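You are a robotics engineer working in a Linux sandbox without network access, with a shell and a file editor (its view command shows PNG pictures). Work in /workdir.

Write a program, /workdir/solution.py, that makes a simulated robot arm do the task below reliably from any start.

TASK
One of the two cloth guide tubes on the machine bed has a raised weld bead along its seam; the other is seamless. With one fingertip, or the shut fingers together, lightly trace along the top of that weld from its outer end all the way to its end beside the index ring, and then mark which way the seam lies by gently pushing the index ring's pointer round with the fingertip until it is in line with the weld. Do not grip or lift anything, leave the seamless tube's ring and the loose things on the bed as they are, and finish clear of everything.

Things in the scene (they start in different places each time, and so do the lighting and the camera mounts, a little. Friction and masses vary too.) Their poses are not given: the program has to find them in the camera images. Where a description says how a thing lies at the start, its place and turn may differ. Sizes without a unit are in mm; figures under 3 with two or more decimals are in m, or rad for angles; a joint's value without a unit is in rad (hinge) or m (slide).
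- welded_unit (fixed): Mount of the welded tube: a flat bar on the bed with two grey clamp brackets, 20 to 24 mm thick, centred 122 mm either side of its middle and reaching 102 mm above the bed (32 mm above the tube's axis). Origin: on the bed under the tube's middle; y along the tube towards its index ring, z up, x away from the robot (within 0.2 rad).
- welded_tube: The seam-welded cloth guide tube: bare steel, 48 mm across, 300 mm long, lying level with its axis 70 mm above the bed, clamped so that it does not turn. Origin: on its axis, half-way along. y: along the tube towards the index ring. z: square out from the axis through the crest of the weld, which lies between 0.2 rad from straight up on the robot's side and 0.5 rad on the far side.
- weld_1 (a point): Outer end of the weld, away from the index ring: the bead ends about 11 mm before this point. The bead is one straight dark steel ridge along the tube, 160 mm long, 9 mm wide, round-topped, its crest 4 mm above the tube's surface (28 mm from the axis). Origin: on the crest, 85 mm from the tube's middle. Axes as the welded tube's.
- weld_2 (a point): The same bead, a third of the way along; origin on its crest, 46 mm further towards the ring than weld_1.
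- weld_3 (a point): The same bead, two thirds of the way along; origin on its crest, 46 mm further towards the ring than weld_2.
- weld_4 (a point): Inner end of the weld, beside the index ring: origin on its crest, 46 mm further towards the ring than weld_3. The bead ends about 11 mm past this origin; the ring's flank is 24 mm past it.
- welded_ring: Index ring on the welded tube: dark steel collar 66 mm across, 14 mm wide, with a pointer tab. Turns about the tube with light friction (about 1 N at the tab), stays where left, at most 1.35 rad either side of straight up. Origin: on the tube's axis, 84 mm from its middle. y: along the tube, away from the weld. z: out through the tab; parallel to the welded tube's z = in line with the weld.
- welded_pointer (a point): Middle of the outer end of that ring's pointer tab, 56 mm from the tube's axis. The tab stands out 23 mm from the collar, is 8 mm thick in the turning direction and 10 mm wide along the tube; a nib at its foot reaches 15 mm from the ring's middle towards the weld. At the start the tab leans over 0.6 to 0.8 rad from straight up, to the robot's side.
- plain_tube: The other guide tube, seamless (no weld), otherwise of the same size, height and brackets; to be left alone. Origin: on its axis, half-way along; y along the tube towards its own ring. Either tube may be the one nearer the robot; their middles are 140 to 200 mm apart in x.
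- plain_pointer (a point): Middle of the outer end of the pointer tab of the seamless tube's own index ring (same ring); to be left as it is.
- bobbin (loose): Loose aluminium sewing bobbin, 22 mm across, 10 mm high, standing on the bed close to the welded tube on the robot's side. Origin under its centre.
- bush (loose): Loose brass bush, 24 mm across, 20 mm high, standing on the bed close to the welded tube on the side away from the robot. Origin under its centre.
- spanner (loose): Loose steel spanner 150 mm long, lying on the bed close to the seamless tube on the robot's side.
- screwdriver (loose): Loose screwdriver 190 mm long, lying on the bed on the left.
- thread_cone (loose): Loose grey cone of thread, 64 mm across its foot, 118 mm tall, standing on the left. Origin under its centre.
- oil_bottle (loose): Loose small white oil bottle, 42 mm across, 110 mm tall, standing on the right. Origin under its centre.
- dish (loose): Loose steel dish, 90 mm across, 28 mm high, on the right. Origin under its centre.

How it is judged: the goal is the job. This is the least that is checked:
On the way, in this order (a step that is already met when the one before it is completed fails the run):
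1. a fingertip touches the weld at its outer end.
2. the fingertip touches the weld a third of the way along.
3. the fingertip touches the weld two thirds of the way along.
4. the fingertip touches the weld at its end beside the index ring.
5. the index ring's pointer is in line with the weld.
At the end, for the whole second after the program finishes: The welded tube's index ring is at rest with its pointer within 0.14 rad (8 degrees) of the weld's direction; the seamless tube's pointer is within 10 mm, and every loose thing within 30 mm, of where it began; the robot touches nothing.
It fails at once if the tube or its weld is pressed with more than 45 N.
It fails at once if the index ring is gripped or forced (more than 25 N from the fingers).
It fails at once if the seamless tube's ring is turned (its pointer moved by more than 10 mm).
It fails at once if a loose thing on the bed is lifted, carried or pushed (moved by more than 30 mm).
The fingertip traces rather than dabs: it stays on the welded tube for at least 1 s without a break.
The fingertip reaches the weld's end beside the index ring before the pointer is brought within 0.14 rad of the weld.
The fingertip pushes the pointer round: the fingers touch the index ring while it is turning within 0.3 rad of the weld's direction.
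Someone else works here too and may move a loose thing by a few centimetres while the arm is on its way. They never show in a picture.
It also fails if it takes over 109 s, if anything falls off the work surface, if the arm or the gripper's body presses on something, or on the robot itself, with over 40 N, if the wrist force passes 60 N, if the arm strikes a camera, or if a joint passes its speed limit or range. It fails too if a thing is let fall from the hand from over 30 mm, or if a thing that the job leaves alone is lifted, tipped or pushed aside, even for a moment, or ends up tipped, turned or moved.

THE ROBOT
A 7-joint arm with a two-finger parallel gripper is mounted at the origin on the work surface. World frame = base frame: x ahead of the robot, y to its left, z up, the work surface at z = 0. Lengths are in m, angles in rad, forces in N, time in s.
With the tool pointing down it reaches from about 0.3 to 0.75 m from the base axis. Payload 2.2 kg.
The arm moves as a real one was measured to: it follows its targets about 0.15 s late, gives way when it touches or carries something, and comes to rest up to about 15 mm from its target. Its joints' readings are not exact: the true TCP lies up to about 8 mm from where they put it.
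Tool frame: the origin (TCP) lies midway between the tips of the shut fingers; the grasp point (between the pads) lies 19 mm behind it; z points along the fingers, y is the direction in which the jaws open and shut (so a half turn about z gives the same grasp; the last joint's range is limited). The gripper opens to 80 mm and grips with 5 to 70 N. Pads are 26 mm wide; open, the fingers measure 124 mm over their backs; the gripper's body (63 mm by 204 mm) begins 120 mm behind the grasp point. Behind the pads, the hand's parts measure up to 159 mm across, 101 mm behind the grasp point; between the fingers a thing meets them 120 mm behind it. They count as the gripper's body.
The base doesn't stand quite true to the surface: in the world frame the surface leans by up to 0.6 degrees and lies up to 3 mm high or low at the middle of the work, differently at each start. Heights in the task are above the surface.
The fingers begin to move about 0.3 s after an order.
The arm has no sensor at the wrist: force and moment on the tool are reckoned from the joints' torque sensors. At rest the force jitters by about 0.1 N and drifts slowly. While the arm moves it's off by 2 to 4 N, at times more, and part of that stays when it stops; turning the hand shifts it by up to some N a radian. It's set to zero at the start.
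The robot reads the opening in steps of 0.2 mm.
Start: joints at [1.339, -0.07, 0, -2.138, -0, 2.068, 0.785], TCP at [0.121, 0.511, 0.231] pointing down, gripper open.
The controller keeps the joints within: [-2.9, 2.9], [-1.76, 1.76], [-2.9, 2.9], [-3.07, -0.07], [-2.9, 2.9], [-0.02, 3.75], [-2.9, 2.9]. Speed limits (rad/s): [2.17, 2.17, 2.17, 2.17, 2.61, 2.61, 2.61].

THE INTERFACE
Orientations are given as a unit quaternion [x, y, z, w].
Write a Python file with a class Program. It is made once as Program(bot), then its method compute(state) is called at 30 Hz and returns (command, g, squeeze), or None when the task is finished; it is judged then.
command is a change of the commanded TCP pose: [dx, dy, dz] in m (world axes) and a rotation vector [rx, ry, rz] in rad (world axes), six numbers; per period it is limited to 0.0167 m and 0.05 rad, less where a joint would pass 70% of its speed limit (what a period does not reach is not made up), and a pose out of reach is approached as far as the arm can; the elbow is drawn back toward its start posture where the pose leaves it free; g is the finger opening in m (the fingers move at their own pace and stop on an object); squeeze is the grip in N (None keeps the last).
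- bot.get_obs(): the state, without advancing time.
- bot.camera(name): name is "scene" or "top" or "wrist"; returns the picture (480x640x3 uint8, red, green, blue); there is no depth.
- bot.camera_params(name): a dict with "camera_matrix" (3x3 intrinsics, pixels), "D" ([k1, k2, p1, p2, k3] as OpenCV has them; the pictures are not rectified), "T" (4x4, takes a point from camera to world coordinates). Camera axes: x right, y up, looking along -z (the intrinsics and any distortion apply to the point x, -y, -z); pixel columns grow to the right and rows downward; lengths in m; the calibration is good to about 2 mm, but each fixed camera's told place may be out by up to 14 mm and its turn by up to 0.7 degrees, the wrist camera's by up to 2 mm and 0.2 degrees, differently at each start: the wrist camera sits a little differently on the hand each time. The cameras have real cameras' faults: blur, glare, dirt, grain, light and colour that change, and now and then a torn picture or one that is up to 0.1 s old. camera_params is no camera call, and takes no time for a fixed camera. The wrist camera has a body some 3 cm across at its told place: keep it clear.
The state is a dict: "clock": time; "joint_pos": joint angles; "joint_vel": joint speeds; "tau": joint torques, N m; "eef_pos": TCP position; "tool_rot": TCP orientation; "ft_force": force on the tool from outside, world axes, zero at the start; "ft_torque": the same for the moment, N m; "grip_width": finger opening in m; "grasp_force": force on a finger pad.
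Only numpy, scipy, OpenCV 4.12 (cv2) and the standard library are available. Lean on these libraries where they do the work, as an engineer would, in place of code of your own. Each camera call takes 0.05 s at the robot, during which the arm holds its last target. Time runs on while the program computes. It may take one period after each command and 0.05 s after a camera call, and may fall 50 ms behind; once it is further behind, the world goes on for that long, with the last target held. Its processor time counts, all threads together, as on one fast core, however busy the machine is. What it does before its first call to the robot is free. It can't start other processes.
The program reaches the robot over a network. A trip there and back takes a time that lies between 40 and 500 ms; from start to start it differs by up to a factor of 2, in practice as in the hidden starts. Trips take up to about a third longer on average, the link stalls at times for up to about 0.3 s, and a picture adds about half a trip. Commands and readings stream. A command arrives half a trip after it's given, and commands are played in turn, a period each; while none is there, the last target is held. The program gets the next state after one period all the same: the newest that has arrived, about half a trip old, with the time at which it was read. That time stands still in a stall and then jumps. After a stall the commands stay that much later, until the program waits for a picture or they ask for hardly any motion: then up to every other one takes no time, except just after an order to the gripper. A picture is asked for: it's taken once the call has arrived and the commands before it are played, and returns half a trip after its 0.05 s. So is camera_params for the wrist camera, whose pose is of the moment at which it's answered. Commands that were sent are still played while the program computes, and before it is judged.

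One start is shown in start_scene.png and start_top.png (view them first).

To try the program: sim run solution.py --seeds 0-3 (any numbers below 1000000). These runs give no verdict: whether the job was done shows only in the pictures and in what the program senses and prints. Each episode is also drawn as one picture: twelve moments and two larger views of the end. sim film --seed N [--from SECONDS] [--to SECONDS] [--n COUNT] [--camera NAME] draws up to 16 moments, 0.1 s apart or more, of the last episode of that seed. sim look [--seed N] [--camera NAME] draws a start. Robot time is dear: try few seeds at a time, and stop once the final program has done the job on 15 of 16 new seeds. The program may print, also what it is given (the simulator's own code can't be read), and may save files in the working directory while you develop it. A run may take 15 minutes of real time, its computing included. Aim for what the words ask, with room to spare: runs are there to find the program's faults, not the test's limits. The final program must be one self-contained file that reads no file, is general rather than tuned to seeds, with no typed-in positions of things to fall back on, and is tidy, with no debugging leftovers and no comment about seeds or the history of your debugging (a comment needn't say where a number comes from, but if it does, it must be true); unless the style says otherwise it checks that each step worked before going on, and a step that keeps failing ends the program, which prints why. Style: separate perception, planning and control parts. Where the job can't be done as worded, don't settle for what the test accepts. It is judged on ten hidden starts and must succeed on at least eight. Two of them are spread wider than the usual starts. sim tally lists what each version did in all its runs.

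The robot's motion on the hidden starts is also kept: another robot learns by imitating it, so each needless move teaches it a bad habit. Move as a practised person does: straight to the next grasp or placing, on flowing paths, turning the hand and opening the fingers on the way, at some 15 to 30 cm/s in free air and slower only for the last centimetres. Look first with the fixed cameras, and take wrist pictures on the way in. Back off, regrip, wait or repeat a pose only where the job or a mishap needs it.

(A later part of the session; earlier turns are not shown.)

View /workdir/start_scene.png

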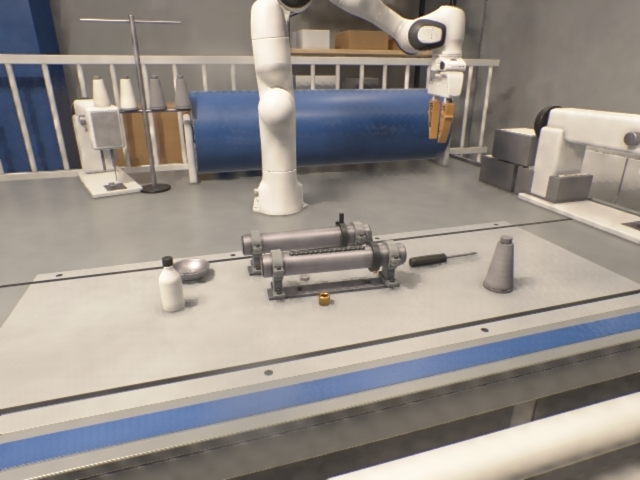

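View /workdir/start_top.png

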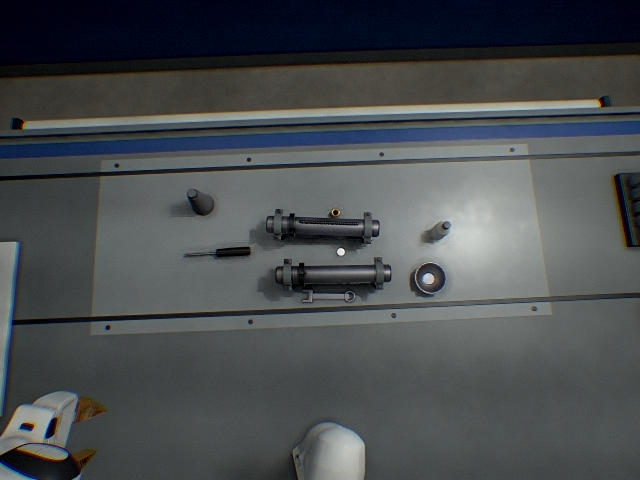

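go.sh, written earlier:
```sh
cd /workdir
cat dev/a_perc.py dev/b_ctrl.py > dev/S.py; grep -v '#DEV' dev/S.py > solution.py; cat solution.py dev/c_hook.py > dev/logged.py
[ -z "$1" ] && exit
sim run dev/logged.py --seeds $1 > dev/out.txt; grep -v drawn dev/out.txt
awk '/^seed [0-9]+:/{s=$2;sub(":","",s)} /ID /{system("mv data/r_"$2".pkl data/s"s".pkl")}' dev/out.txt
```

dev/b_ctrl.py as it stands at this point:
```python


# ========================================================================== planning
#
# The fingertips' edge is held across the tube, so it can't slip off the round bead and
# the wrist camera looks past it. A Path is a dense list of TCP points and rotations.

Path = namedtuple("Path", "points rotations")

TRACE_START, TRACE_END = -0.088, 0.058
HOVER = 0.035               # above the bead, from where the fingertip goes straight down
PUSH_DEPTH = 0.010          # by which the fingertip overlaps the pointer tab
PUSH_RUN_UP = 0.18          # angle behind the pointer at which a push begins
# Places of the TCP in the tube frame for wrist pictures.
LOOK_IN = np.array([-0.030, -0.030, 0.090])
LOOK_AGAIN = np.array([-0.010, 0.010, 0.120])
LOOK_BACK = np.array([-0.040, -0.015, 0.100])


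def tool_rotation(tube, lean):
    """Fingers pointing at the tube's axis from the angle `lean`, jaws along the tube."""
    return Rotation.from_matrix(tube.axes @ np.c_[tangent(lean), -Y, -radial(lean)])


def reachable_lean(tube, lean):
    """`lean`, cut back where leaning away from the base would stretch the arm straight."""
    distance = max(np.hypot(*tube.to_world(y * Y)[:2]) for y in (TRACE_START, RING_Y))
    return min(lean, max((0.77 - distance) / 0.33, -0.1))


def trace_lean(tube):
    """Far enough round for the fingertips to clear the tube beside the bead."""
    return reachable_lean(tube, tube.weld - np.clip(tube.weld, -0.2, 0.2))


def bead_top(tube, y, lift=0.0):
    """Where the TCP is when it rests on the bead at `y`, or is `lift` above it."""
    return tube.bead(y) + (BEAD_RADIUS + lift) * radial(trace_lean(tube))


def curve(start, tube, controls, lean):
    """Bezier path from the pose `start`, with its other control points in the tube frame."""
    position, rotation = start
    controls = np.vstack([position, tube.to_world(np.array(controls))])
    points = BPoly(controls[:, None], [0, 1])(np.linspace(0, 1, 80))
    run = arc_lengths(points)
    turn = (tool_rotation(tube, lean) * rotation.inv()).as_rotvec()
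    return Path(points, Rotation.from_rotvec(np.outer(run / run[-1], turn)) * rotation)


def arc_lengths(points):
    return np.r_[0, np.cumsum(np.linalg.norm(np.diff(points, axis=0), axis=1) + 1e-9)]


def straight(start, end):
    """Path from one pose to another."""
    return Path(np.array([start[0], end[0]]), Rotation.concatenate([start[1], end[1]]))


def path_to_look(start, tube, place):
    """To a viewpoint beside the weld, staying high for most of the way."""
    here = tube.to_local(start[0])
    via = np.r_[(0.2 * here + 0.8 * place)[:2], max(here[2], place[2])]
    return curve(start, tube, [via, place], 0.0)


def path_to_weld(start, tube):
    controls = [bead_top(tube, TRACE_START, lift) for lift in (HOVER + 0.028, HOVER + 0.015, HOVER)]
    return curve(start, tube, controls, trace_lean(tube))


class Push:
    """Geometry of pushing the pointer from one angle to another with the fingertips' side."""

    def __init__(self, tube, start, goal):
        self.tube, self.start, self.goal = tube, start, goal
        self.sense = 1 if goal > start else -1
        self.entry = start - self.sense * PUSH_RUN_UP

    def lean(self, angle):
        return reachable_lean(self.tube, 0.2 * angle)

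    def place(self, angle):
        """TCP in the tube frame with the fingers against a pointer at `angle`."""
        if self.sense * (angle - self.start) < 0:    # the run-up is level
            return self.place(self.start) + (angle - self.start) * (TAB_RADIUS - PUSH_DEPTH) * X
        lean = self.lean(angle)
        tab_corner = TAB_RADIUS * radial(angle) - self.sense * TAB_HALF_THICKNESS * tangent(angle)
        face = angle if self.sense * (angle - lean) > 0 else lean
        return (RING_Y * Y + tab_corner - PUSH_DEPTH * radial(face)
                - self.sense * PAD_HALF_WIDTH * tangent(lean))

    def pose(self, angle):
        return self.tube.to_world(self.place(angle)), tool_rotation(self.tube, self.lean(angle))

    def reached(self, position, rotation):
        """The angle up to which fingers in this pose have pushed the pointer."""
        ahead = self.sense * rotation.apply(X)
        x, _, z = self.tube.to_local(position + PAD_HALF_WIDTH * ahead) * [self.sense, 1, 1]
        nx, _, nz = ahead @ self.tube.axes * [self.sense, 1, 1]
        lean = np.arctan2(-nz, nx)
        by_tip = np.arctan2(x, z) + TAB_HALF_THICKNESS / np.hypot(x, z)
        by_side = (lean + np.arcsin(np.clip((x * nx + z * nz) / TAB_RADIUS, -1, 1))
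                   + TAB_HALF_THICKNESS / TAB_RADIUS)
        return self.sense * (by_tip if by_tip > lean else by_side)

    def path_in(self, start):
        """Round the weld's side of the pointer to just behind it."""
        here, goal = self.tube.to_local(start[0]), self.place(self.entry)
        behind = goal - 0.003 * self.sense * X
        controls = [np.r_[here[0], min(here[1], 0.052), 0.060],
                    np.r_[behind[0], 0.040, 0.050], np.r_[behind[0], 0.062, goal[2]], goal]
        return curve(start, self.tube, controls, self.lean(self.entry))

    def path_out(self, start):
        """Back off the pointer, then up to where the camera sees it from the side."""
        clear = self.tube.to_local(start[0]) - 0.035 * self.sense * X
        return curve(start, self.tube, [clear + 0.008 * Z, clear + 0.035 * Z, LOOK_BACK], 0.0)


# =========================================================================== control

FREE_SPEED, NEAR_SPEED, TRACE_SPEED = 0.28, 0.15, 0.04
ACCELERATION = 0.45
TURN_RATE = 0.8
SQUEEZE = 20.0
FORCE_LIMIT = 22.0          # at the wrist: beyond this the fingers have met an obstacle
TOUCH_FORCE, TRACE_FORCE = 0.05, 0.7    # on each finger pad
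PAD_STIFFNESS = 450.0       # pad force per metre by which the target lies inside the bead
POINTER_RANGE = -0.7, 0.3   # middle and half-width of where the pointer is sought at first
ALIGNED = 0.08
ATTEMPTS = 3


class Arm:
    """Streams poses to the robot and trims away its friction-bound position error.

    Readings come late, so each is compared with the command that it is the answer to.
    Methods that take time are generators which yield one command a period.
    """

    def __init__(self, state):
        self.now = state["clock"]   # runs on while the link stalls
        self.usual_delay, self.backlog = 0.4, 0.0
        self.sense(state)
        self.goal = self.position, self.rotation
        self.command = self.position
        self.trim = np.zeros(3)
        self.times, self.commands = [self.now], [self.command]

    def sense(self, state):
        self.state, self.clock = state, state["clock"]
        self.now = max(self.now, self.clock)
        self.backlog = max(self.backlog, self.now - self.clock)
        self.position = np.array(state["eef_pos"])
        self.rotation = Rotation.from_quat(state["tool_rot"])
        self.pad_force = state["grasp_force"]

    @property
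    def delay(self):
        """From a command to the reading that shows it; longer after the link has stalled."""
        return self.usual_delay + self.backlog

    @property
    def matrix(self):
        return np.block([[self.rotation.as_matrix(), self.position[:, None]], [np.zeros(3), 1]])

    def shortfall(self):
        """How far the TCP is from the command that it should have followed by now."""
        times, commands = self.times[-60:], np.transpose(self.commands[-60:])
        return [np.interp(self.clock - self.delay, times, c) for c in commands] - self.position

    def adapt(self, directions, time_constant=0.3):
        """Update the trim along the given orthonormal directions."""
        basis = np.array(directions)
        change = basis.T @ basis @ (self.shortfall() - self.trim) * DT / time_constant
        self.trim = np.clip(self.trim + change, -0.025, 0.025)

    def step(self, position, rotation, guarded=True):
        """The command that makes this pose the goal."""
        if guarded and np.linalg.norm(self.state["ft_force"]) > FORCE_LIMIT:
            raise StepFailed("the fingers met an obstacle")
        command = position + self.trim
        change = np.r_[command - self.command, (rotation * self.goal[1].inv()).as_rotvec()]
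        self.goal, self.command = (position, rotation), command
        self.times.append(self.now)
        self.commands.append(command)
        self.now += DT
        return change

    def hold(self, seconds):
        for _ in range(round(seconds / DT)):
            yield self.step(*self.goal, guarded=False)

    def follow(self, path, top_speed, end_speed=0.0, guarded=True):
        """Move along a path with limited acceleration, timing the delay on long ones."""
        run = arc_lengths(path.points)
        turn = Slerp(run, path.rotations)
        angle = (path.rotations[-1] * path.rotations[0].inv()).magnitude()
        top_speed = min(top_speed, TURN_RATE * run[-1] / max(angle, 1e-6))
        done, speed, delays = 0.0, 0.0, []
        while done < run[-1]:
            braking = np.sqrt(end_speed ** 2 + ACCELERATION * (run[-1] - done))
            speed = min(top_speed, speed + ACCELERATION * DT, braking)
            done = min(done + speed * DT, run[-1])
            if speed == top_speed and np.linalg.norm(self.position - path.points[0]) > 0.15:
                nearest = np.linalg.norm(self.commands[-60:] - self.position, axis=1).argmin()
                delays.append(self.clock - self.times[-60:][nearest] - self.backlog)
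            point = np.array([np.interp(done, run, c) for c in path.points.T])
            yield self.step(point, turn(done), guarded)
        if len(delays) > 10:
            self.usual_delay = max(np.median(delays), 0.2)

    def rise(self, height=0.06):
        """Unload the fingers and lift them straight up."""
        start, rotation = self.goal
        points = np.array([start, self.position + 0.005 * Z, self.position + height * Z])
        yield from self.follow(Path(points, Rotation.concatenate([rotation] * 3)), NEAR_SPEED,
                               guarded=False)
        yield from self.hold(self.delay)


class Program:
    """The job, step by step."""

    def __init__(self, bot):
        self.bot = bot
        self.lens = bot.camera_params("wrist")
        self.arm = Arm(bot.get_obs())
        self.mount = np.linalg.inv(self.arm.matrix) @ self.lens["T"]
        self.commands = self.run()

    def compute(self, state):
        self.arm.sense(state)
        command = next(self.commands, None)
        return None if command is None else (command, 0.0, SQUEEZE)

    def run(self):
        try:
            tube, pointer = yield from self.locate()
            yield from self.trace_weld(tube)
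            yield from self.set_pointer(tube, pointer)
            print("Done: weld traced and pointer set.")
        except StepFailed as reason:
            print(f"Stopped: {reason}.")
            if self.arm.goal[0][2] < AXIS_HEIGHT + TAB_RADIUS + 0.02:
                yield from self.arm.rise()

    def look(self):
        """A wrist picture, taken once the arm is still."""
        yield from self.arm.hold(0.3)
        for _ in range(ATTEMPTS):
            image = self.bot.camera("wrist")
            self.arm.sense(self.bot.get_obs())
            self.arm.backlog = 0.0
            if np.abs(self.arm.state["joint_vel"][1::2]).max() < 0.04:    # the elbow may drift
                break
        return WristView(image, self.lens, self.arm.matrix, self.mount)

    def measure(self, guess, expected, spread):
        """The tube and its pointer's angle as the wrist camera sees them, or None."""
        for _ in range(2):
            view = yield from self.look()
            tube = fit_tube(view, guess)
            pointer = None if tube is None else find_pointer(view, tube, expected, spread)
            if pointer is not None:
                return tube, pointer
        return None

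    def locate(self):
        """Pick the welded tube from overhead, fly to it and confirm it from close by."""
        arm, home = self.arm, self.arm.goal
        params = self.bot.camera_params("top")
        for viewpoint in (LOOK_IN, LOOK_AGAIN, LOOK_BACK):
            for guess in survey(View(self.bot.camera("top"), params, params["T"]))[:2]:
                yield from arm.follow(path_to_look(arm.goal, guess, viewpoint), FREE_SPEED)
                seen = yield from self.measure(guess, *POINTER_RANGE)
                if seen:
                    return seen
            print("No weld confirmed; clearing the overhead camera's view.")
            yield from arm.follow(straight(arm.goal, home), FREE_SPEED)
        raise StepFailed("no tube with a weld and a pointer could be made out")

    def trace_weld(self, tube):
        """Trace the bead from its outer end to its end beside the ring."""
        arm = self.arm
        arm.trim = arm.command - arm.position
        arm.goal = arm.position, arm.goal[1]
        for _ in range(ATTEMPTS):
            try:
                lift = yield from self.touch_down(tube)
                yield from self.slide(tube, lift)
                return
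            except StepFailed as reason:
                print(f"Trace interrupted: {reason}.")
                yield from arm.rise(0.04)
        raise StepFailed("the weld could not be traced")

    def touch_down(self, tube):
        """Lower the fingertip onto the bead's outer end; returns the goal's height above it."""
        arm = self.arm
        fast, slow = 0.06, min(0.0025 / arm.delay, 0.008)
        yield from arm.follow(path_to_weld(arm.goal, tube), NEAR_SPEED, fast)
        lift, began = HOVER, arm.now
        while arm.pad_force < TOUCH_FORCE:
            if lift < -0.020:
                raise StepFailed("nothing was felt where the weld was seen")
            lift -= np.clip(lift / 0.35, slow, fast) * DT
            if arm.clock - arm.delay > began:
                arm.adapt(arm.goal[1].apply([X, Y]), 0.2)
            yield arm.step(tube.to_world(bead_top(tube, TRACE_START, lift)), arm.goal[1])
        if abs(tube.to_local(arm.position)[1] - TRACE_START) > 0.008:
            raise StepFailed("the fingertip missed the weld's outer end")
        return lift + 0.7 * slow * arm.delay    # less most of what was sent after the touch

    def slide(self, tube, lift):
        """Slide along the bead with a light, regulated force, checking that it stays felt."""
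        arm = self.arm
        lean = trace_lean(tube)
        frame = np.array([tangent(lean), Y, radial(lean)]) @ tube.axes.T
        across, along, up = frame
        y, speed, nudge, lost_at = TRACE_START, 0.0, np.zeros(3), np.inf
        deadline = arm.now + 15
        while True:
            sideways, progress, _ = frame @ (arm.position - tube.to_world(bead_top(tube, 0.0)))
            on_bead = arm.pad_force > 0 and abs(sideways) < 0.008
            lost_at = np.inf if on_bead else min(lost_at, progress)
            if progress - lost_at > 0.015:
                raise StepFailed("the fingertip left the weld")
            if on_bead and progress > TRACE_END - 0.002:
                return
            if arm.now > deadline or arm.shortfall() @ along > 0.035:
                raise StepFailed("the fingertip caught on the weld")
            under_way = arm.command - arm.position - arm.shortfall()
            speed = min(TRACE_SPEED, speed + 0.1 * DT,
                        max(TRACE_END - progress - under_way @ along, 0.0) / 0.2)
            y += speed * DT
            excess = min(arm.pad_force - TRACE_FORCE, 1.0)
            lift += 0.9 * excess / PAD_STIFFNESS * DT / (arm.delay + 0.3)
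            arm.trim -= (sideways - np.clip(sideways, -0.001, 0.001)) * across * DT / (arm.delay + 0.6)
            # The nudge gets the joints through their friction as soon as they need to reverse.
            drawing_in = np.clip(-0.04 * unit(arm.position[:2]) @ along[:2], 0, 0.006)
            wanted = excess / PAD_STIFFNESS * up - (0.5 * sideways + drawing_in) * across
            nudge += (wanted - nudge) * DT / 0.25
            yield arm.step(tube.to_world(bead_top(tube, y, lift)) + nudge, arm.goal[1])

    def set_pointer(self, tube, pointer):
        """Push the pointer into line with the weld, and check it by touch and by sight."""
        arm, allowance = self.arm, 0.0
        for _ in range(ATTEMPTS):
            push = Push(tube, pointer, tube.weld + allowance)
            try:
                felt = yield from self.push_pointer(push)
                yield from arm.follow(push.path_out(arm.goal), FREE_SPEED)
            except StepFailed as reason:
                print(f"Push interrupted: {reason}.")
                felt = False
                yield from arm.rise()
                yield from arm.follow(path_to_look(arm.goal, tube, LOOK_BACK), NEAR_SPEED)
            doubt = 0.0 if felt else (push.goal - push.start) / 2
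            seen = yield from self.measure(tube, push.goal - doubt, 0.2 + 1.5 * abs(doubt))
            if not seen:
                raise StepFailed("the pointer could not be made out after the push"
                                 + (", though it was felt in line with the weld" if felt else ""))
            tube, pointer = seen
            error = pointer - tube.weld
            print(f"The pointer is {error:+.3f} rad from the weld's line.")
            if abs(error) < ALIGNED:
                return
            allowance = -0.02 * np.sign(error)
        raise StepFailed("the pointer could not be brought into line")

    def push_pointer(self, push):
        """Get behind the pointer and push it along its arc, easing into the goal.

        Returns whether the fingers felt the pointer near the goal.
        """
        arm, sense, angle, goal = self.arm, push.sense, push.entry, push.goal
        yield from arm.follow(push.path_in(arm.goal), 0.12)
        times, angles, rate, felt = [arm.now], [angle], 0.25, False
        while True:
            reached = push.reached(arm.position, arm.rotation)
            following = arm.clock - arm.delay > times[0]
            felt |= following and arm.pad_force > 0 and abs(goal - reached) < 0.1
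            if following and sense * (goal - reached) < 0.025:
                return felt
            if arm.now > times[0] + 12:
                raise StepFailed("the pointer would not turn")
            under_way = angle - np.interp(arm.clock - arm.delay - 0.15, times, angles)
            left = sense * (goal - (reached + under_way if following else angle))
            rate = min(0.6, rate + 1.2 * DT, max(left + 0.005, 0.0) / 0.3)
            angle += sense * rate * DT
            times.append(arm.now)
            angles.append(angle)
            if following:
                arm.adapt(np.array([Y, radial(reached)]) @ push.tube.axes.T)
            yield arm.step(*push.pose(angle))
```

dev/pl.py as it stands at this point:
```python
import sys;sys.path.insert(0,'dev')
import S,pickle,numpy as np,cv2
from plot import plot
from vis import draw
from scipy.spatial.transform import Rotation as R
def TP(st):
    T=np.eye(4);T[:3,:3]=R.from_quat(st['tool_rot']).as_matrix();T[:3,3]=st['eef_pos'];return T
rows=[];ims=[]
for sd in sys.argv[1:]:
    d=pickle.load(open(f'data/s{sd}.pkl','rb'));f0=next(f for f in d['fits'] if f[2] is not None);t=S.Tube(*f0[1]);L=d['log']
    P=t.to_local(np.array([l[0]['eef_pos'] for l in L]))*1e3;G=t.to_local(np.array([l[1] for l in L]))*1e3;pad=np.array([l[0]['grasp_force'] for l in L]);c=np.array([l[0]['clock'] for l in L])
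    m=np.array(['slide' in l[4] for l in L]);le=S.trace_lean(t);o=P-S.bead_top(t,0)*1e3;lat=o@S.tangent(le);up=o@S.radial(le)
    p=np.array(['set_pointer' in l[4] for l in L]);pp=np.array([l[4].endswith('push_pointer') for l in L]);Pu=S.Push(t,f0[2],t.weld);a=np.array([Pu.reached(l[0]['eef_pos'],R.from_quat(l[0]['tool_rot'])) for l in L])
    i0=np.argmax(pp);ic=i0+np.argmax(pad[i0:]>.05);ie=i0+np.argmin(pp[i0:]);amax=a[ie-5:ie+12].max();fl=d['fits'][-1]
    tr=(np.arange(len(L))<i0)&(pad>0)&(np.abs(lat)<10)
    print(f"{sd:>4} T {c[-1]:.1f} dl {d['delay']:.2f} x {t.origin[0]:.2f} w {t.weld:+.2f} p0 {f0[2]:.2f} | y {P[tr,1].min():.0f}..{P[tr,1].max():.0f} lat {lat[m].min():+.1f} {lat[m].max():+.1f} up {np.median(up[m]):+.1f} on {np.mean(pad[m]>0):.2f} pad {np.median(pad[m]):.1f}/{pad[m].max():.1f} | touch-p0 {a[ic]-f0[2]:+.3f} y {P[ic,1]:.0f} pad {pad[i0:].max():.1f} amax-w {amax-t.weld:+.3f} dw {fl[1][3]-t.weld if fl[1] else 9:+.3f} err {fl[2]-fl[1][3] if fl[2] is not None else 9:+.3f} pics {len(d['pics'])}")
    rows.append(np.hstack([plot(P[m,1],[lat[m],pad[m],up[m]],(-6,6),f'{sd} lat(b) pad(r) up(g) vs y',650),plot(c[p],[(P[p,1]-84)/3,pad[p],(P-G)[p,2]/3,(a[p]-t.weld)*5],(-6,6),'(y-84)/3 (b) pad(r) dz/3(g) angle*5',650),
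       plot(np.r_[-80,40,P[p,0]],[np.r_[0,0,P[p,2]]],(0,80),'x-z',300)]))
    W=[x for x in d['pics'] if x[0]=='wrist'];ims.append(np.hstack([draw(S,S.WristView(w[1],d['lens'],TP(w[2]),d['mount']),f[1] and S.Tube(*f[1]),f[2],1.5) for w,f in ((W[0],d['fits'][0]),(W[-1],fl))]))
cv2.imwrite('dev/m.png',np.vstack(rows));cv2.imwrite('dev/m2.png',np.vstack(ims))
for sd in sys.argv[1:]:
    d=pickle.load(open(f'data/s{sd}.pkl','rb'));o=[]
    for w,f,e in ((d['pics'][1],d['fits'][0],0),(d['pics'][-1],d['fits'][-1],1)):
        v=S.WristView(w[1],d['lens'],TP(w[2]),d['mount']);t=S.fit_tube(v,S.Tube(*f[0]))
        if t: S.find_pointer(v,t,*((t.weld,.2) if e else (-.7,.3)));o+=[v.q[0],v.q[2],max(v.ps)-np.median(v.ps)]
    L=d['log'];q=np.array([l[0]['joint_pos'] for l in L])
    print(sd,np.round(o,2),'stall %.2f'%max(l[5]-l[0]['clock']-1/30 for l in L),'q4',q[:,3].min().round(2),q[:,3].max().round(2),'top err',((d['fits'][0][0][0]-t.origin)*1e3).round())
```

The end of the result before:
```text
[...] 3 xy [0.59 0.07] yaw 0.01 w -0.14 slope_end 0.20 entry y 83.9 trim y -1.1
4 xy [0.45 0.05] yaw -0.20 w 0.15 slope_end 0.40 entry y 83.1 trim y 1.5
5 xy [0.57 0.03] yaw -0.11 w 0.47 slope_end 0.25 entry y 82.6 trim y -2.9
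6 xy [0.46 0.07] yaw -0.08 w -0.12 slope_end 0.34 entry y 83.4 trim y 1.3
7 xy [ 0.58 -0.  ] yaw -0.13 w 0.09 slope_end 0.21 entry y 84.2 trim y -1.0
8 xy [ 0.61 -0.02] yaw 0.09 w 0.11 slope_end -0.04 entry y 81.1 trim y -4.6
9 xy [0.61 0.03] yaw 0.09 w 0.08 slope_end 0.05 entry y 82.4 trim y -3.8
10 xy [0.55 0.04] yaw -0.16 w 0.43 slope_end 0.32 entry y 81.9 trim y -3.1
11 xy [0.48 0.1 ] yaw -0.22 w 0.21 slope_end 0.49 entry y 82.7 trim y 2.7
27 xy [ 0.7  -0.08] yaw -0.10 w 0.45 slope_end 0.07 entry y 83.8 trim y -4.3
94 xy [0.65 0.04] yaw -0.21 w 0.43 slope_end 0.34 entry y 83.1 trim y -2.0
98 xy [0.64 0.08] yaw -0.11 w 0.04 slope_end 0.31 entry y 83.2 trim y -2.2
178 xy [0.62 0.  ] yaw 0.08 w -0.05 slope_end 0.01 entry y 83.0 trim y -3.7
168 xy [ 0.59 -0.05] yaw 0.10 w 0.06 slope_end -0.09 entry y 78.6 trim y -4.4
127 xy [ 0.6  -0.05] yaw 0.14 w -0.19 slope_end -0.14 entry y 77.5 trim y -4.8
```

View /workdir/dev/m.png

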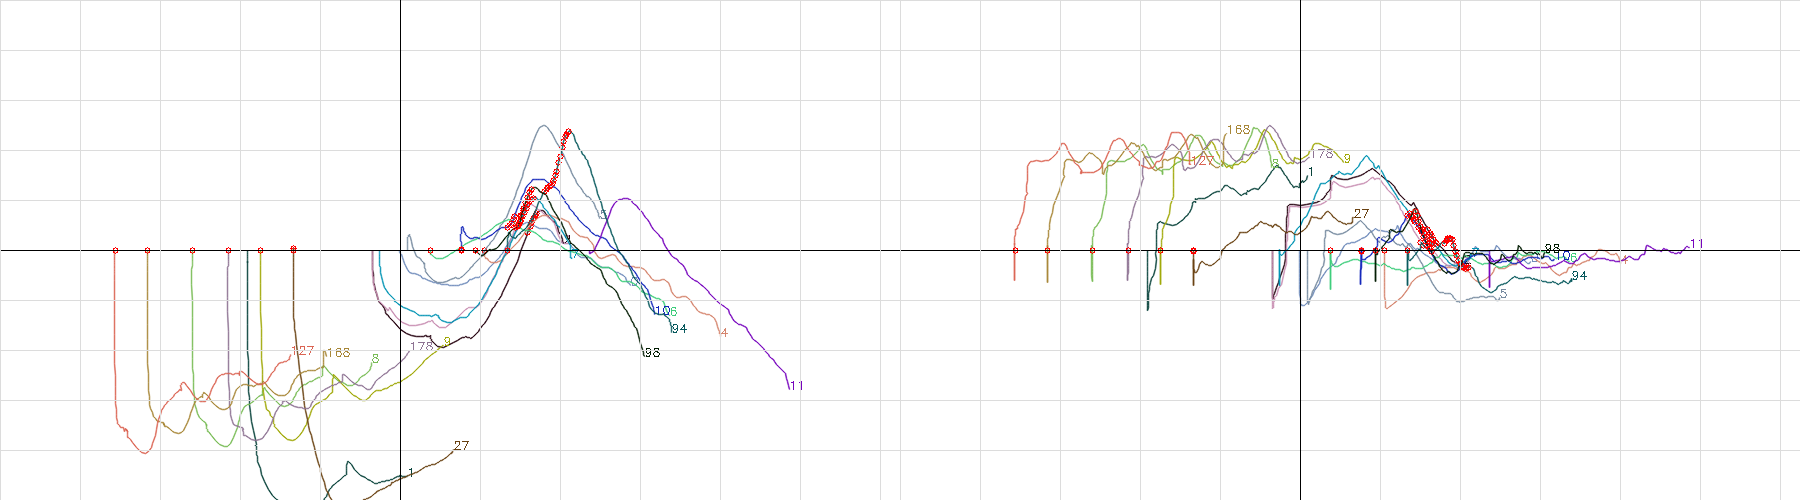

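```bash
cd /workdir; python3 - <<'E'
def rep(a,b):
    global s
    assert s.count(a)==1,a
    s=s.replace(a,b)
def cut(a,b,new=''):
    global s
    i=s.index(a);j=s.index(b,i);s=s[:i]+new+s[j:]
s=open('dev/b_ctrl.py').read()
cut("def reachable_lean","def trace_lean",'''def stretch(tube, lean):
    """How far out from the base the wrist gets while working on the tube with this lean."""
    return (max(np.hypot(*tube.to_world(y * Y)[:2]) for y in (TRACE_START, RING_Y))
            + HAND_LENGTH * lean)


def reachable_lean(tube, lean):
    """`lean`, cut back where leaning away from the base would stretch the arm straight."""
    return min(lean, max((FULL_STRETCH - stretch(tube, 0.0)) / HAND_LENGTH, -0.1))


''')
rep("def bead_top",'''def pace(tube):
    """Share of the usual speeds: a stretched arm follows quick moves poorly."""
    return np.interp(stretch(tube, trace_lean(tube)), [0.65, FULL_STRETCH], [1.0, 0.55])


def bead_top''')
rep("TRACE_START, TRACE_END =","HAND_LENGTH, FULL_STRETCH = 0.33, 0.77\nTRACE_START, TRACE_END =")
cut("        controls = [np.r_[here[0], min","        return curve(start, self.tube, controls",'''        controls = [np.r_[here[0], min(here[1], 0.050), 0.062], np.r_[behind[0], 0.042, 0.056],
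                    np.r_[behind[0], 0.045, goal[2] + 0.004], goal]
''')
rep("goal - 0.003 * self.sense","goal - 0.002 * self.sense")
rep("tube), NEAR_SPEED, fast)","tube), NEAR_SPEED * pace(tube), fast)")
rep("push.path_out(arm.goal), FREE_SPEED)","push.path_out(arm.goal), 0.2 * pace(tube))")
rep("        yield from arm.follow(push.path_in(arm.goal), 0.12)",'''        along = push.tube.axes @ Y
        arm.trim -= 0.7 * (arm.trim @ along) * along    # little of it holds after the trace
        yield from arm.follow(push.path_in(arm.goal), 0.12 * pace(push.tube))''')
cut("            excess = min(","            yield arm.step(tube.to_world(bead_top(tube, y, lift)) + nudge",'''            # Bumps in the bead make the force spike, so too much counts for less than too little.
            too_deep = min(arm.pad_force - TRACE_FORCE, 0.7) / PAD_STIFFNESS
            lift += min(too_deep, 0.0007) * DT / (arm.delay + 0.3)
            astray = sideways - np.clip(sideways, -0.001, 0.001)
            arm.trim -= astray * across * DT / (arm.delay + 0.6)
            # Joint friction holds the tip out and down while the path runs in towards the base.
            outward = unit(arm.goal[0][:2]) @ along[:2]
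            wanted = ((too_deep + np.interp(outward, [-0.05, 0.08], [0.003, -0.0005])) * up
                      - (0.5 * sideways + np.interp(outward, [-0.12, 0.0], [0.006, 0.0])) * across)
            nudge += (wanted - nudge) * DT / 0.3
''')
open('dev/b_ctrl.py','w').write(s)
s=open('dev/pl.py').read()
rep("    tr=(np.arange","    sw=np.array([l[4].endswith('push_pointer/follow') for l in L]);graze=(pad>0)&(sw|pp)&(P[:,1]<76)&((np.abs(lat)>10)|(up>4));d['gr']=graze.sum()\n    tr=(np.arange")
rep("pics {len(d['pics'])}","pics {len(d['pics'])} graze {d['gr']} minpad {pad[m&(P[:,1]>-84)].min():.2f}")
open('dev/pl.py','w').write(s)
E
bash dev/go.sh 7,27,94,127,55,33 && python3 dev/pl.py 7 27 94 127 55 33
```

View /workdir/dev/m.png

```text
seed 7: ran (20.4 s, 0.33 s of it while the program computed)
  peaks (forces smoothed over 0.04 s; joint_speed as a share of its limit): {'wrist_N': 5.98, 'joint_speed': 0.33}
  printed:
    The pointer is -0.018 rad from the weld's line.
    Done: weld traced and pointer set.
    ID 51732
seed 27: ran (22.38 s, 0.46 s of it while the program computed)
  peaks (forces smoothed over 0.04 s; joint_speed as a share of its limit): {'wrist_N': 6.26, 'joint_speed': 0.4}
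  printed:
    The pointer is -0.014 rad from the weld's line.
    Done: weld traced and pointer set.
    ID 64788
seed 94: ran (22.46 s, 0.38 s of it while the program computed)
  peaks (forces smoothed over 0.04 s; joint_speed as a share of its limit): {'wrist_N': 5.01, 'joint_speed': 0.37}
  printed:
    The pointer is +0.047 rad from the weld's line.
    Done: weld traced and pointer set.
    ID 82140
seed 127: ran (19.59 s, 0.38 s of it while the program computed)
  peaks (forces smoothed over 0.04 s; joint_speed as a share of its limit): {'wrist_N': 3.39, 'joint_speed': 0.33}
  printed:
    The pointer is -0.012 rad from the weld's line.
    Done: weld traced and pointer set.
    ID 81564
seed 55: ran (21.0 s, 0.42 s of it while the program computed)
  peaks (forces smoothed over 0.04 s; joint_speed as a share of its limit): {'wrist_N': 4.87, 'joint_speed': 0.33}
  printed:
    The pointer is +0.010 rad from the weld's line.
    Done: weld traced and pointer set.
    ID 55177
seed 33: ran (21.04 s, 0.47 s of it while the program computed)
  peaks (forces smoothed over 0.04 s; joint_speed as a share of its limit): {'wrist_N': 2.61, 'joint_speed': 0.32}
  printed:
    The pointer is +0.024 rad from the weld's line.
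    Done: weld traced and pointer set.
    ID 2787
6 run
   7 T 18.6 dl 0.36 x 0.58 w +0.09 p0 -0.76 | y -87..58 lat -2.5 +1.7 up -1.1 on 1.00 pad 0.7/3.3 | touch-p0 +0.012 y 85 pad 0.9 amax-w -0.002 dw +0.028 err -0.018 pics 3 graze 0 minpad 0.20
  27 T 20.3 dl 0.44 x 0.70 w +0.46 p0 -0.71 | y -88..64 lat -3.9 +3.6 up +0.3 on 1.00 pad 0.6/3.3 | touch-p0 -0.030 y 87 pad 0.7 amax-w -0.013 dw +0.014 err -0.014 pics 3 graze 0 minpad 0.12
  94 T 20.2 dl 0.49 x 0.65 w +0.43 p0 -0.72 | y -88..59 lat -3.8 +2.8 up -0.5 on 1.00 pad 0.7/2.6 | touch-p0 -0.044 y 83 pad 0.6 amax-w -0.009 dw -0.002 err +0.047 pics 3 graze 0 minpad 0.00
 127 T 17.6 dl 0.46 x 0.60 w -0.19 p0 -0.64 | y -86..59 lat -1.1 +1.5 up +0.5 on 1.00 pad 0.7/2.6 | touch-p0 +0.039 y 81 pad 0.6 amax-w -0.013 dw -0.013 err -0.012 pics 3 graze 0 minpad 0.50
  55 T 18.8 dl 0.41 x 0.69 w +0.11 p0 -0.73 | y -88..60 lat -1.1 +3.8 up -1.8 on 1.00 pad 0.8/2.6 | touch-p0 -0.028 y 86 pad 0.6 amax-w -0.010 dw -0.010 err +0.010 pics 3 graze 0 minpad 0.54
  33 T 18.8 dl 0.49 x 0.68 w +0.14 p0 -0.74 | y -88..59 lat -0.1 +3.4 up -0.1 on 1.00 pad 0.6/1.8 | touch-p0 -0.070 y 85 pad 0.6 amax-w -0.006 dw -0.004 err +0.024 pics 3 graze 0 minpad 0.24
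7 [0.6  0.82 0.41 0.6  0.8  0.31] stall 0.32 q4 -2.49 -2.03 top err [-2. -1. -6.]
27 [0.59 0.83 0.44 0.59 0.78 0.4 ] stall 0.49 q4 -2.42 -0.92 top err [18. -4. -7.]
94 [0.6  0.84 0.49 0.6  0.81 0.31] stall 0.62 q4 -2.39 -1.29 top err [  4. -12.  -4.]
127 [0.6  0.82 0.47 0.6  0.9  0.36] stall 0.48 q4 -2.5 -1.88 top err [-5. 12. -1.]
55 [0.57 0.74 0.53 0.55 0.8  0.53] stall 0.61 q4 -2.44 -1.5 top err [-16.  -4.  -6.]
33 [0.6  0.86 0.54 0.6  0.86 0.4 ] stall 0.63 q4 -2.37 -1.58 top err [ 2. -7. -2.]
```

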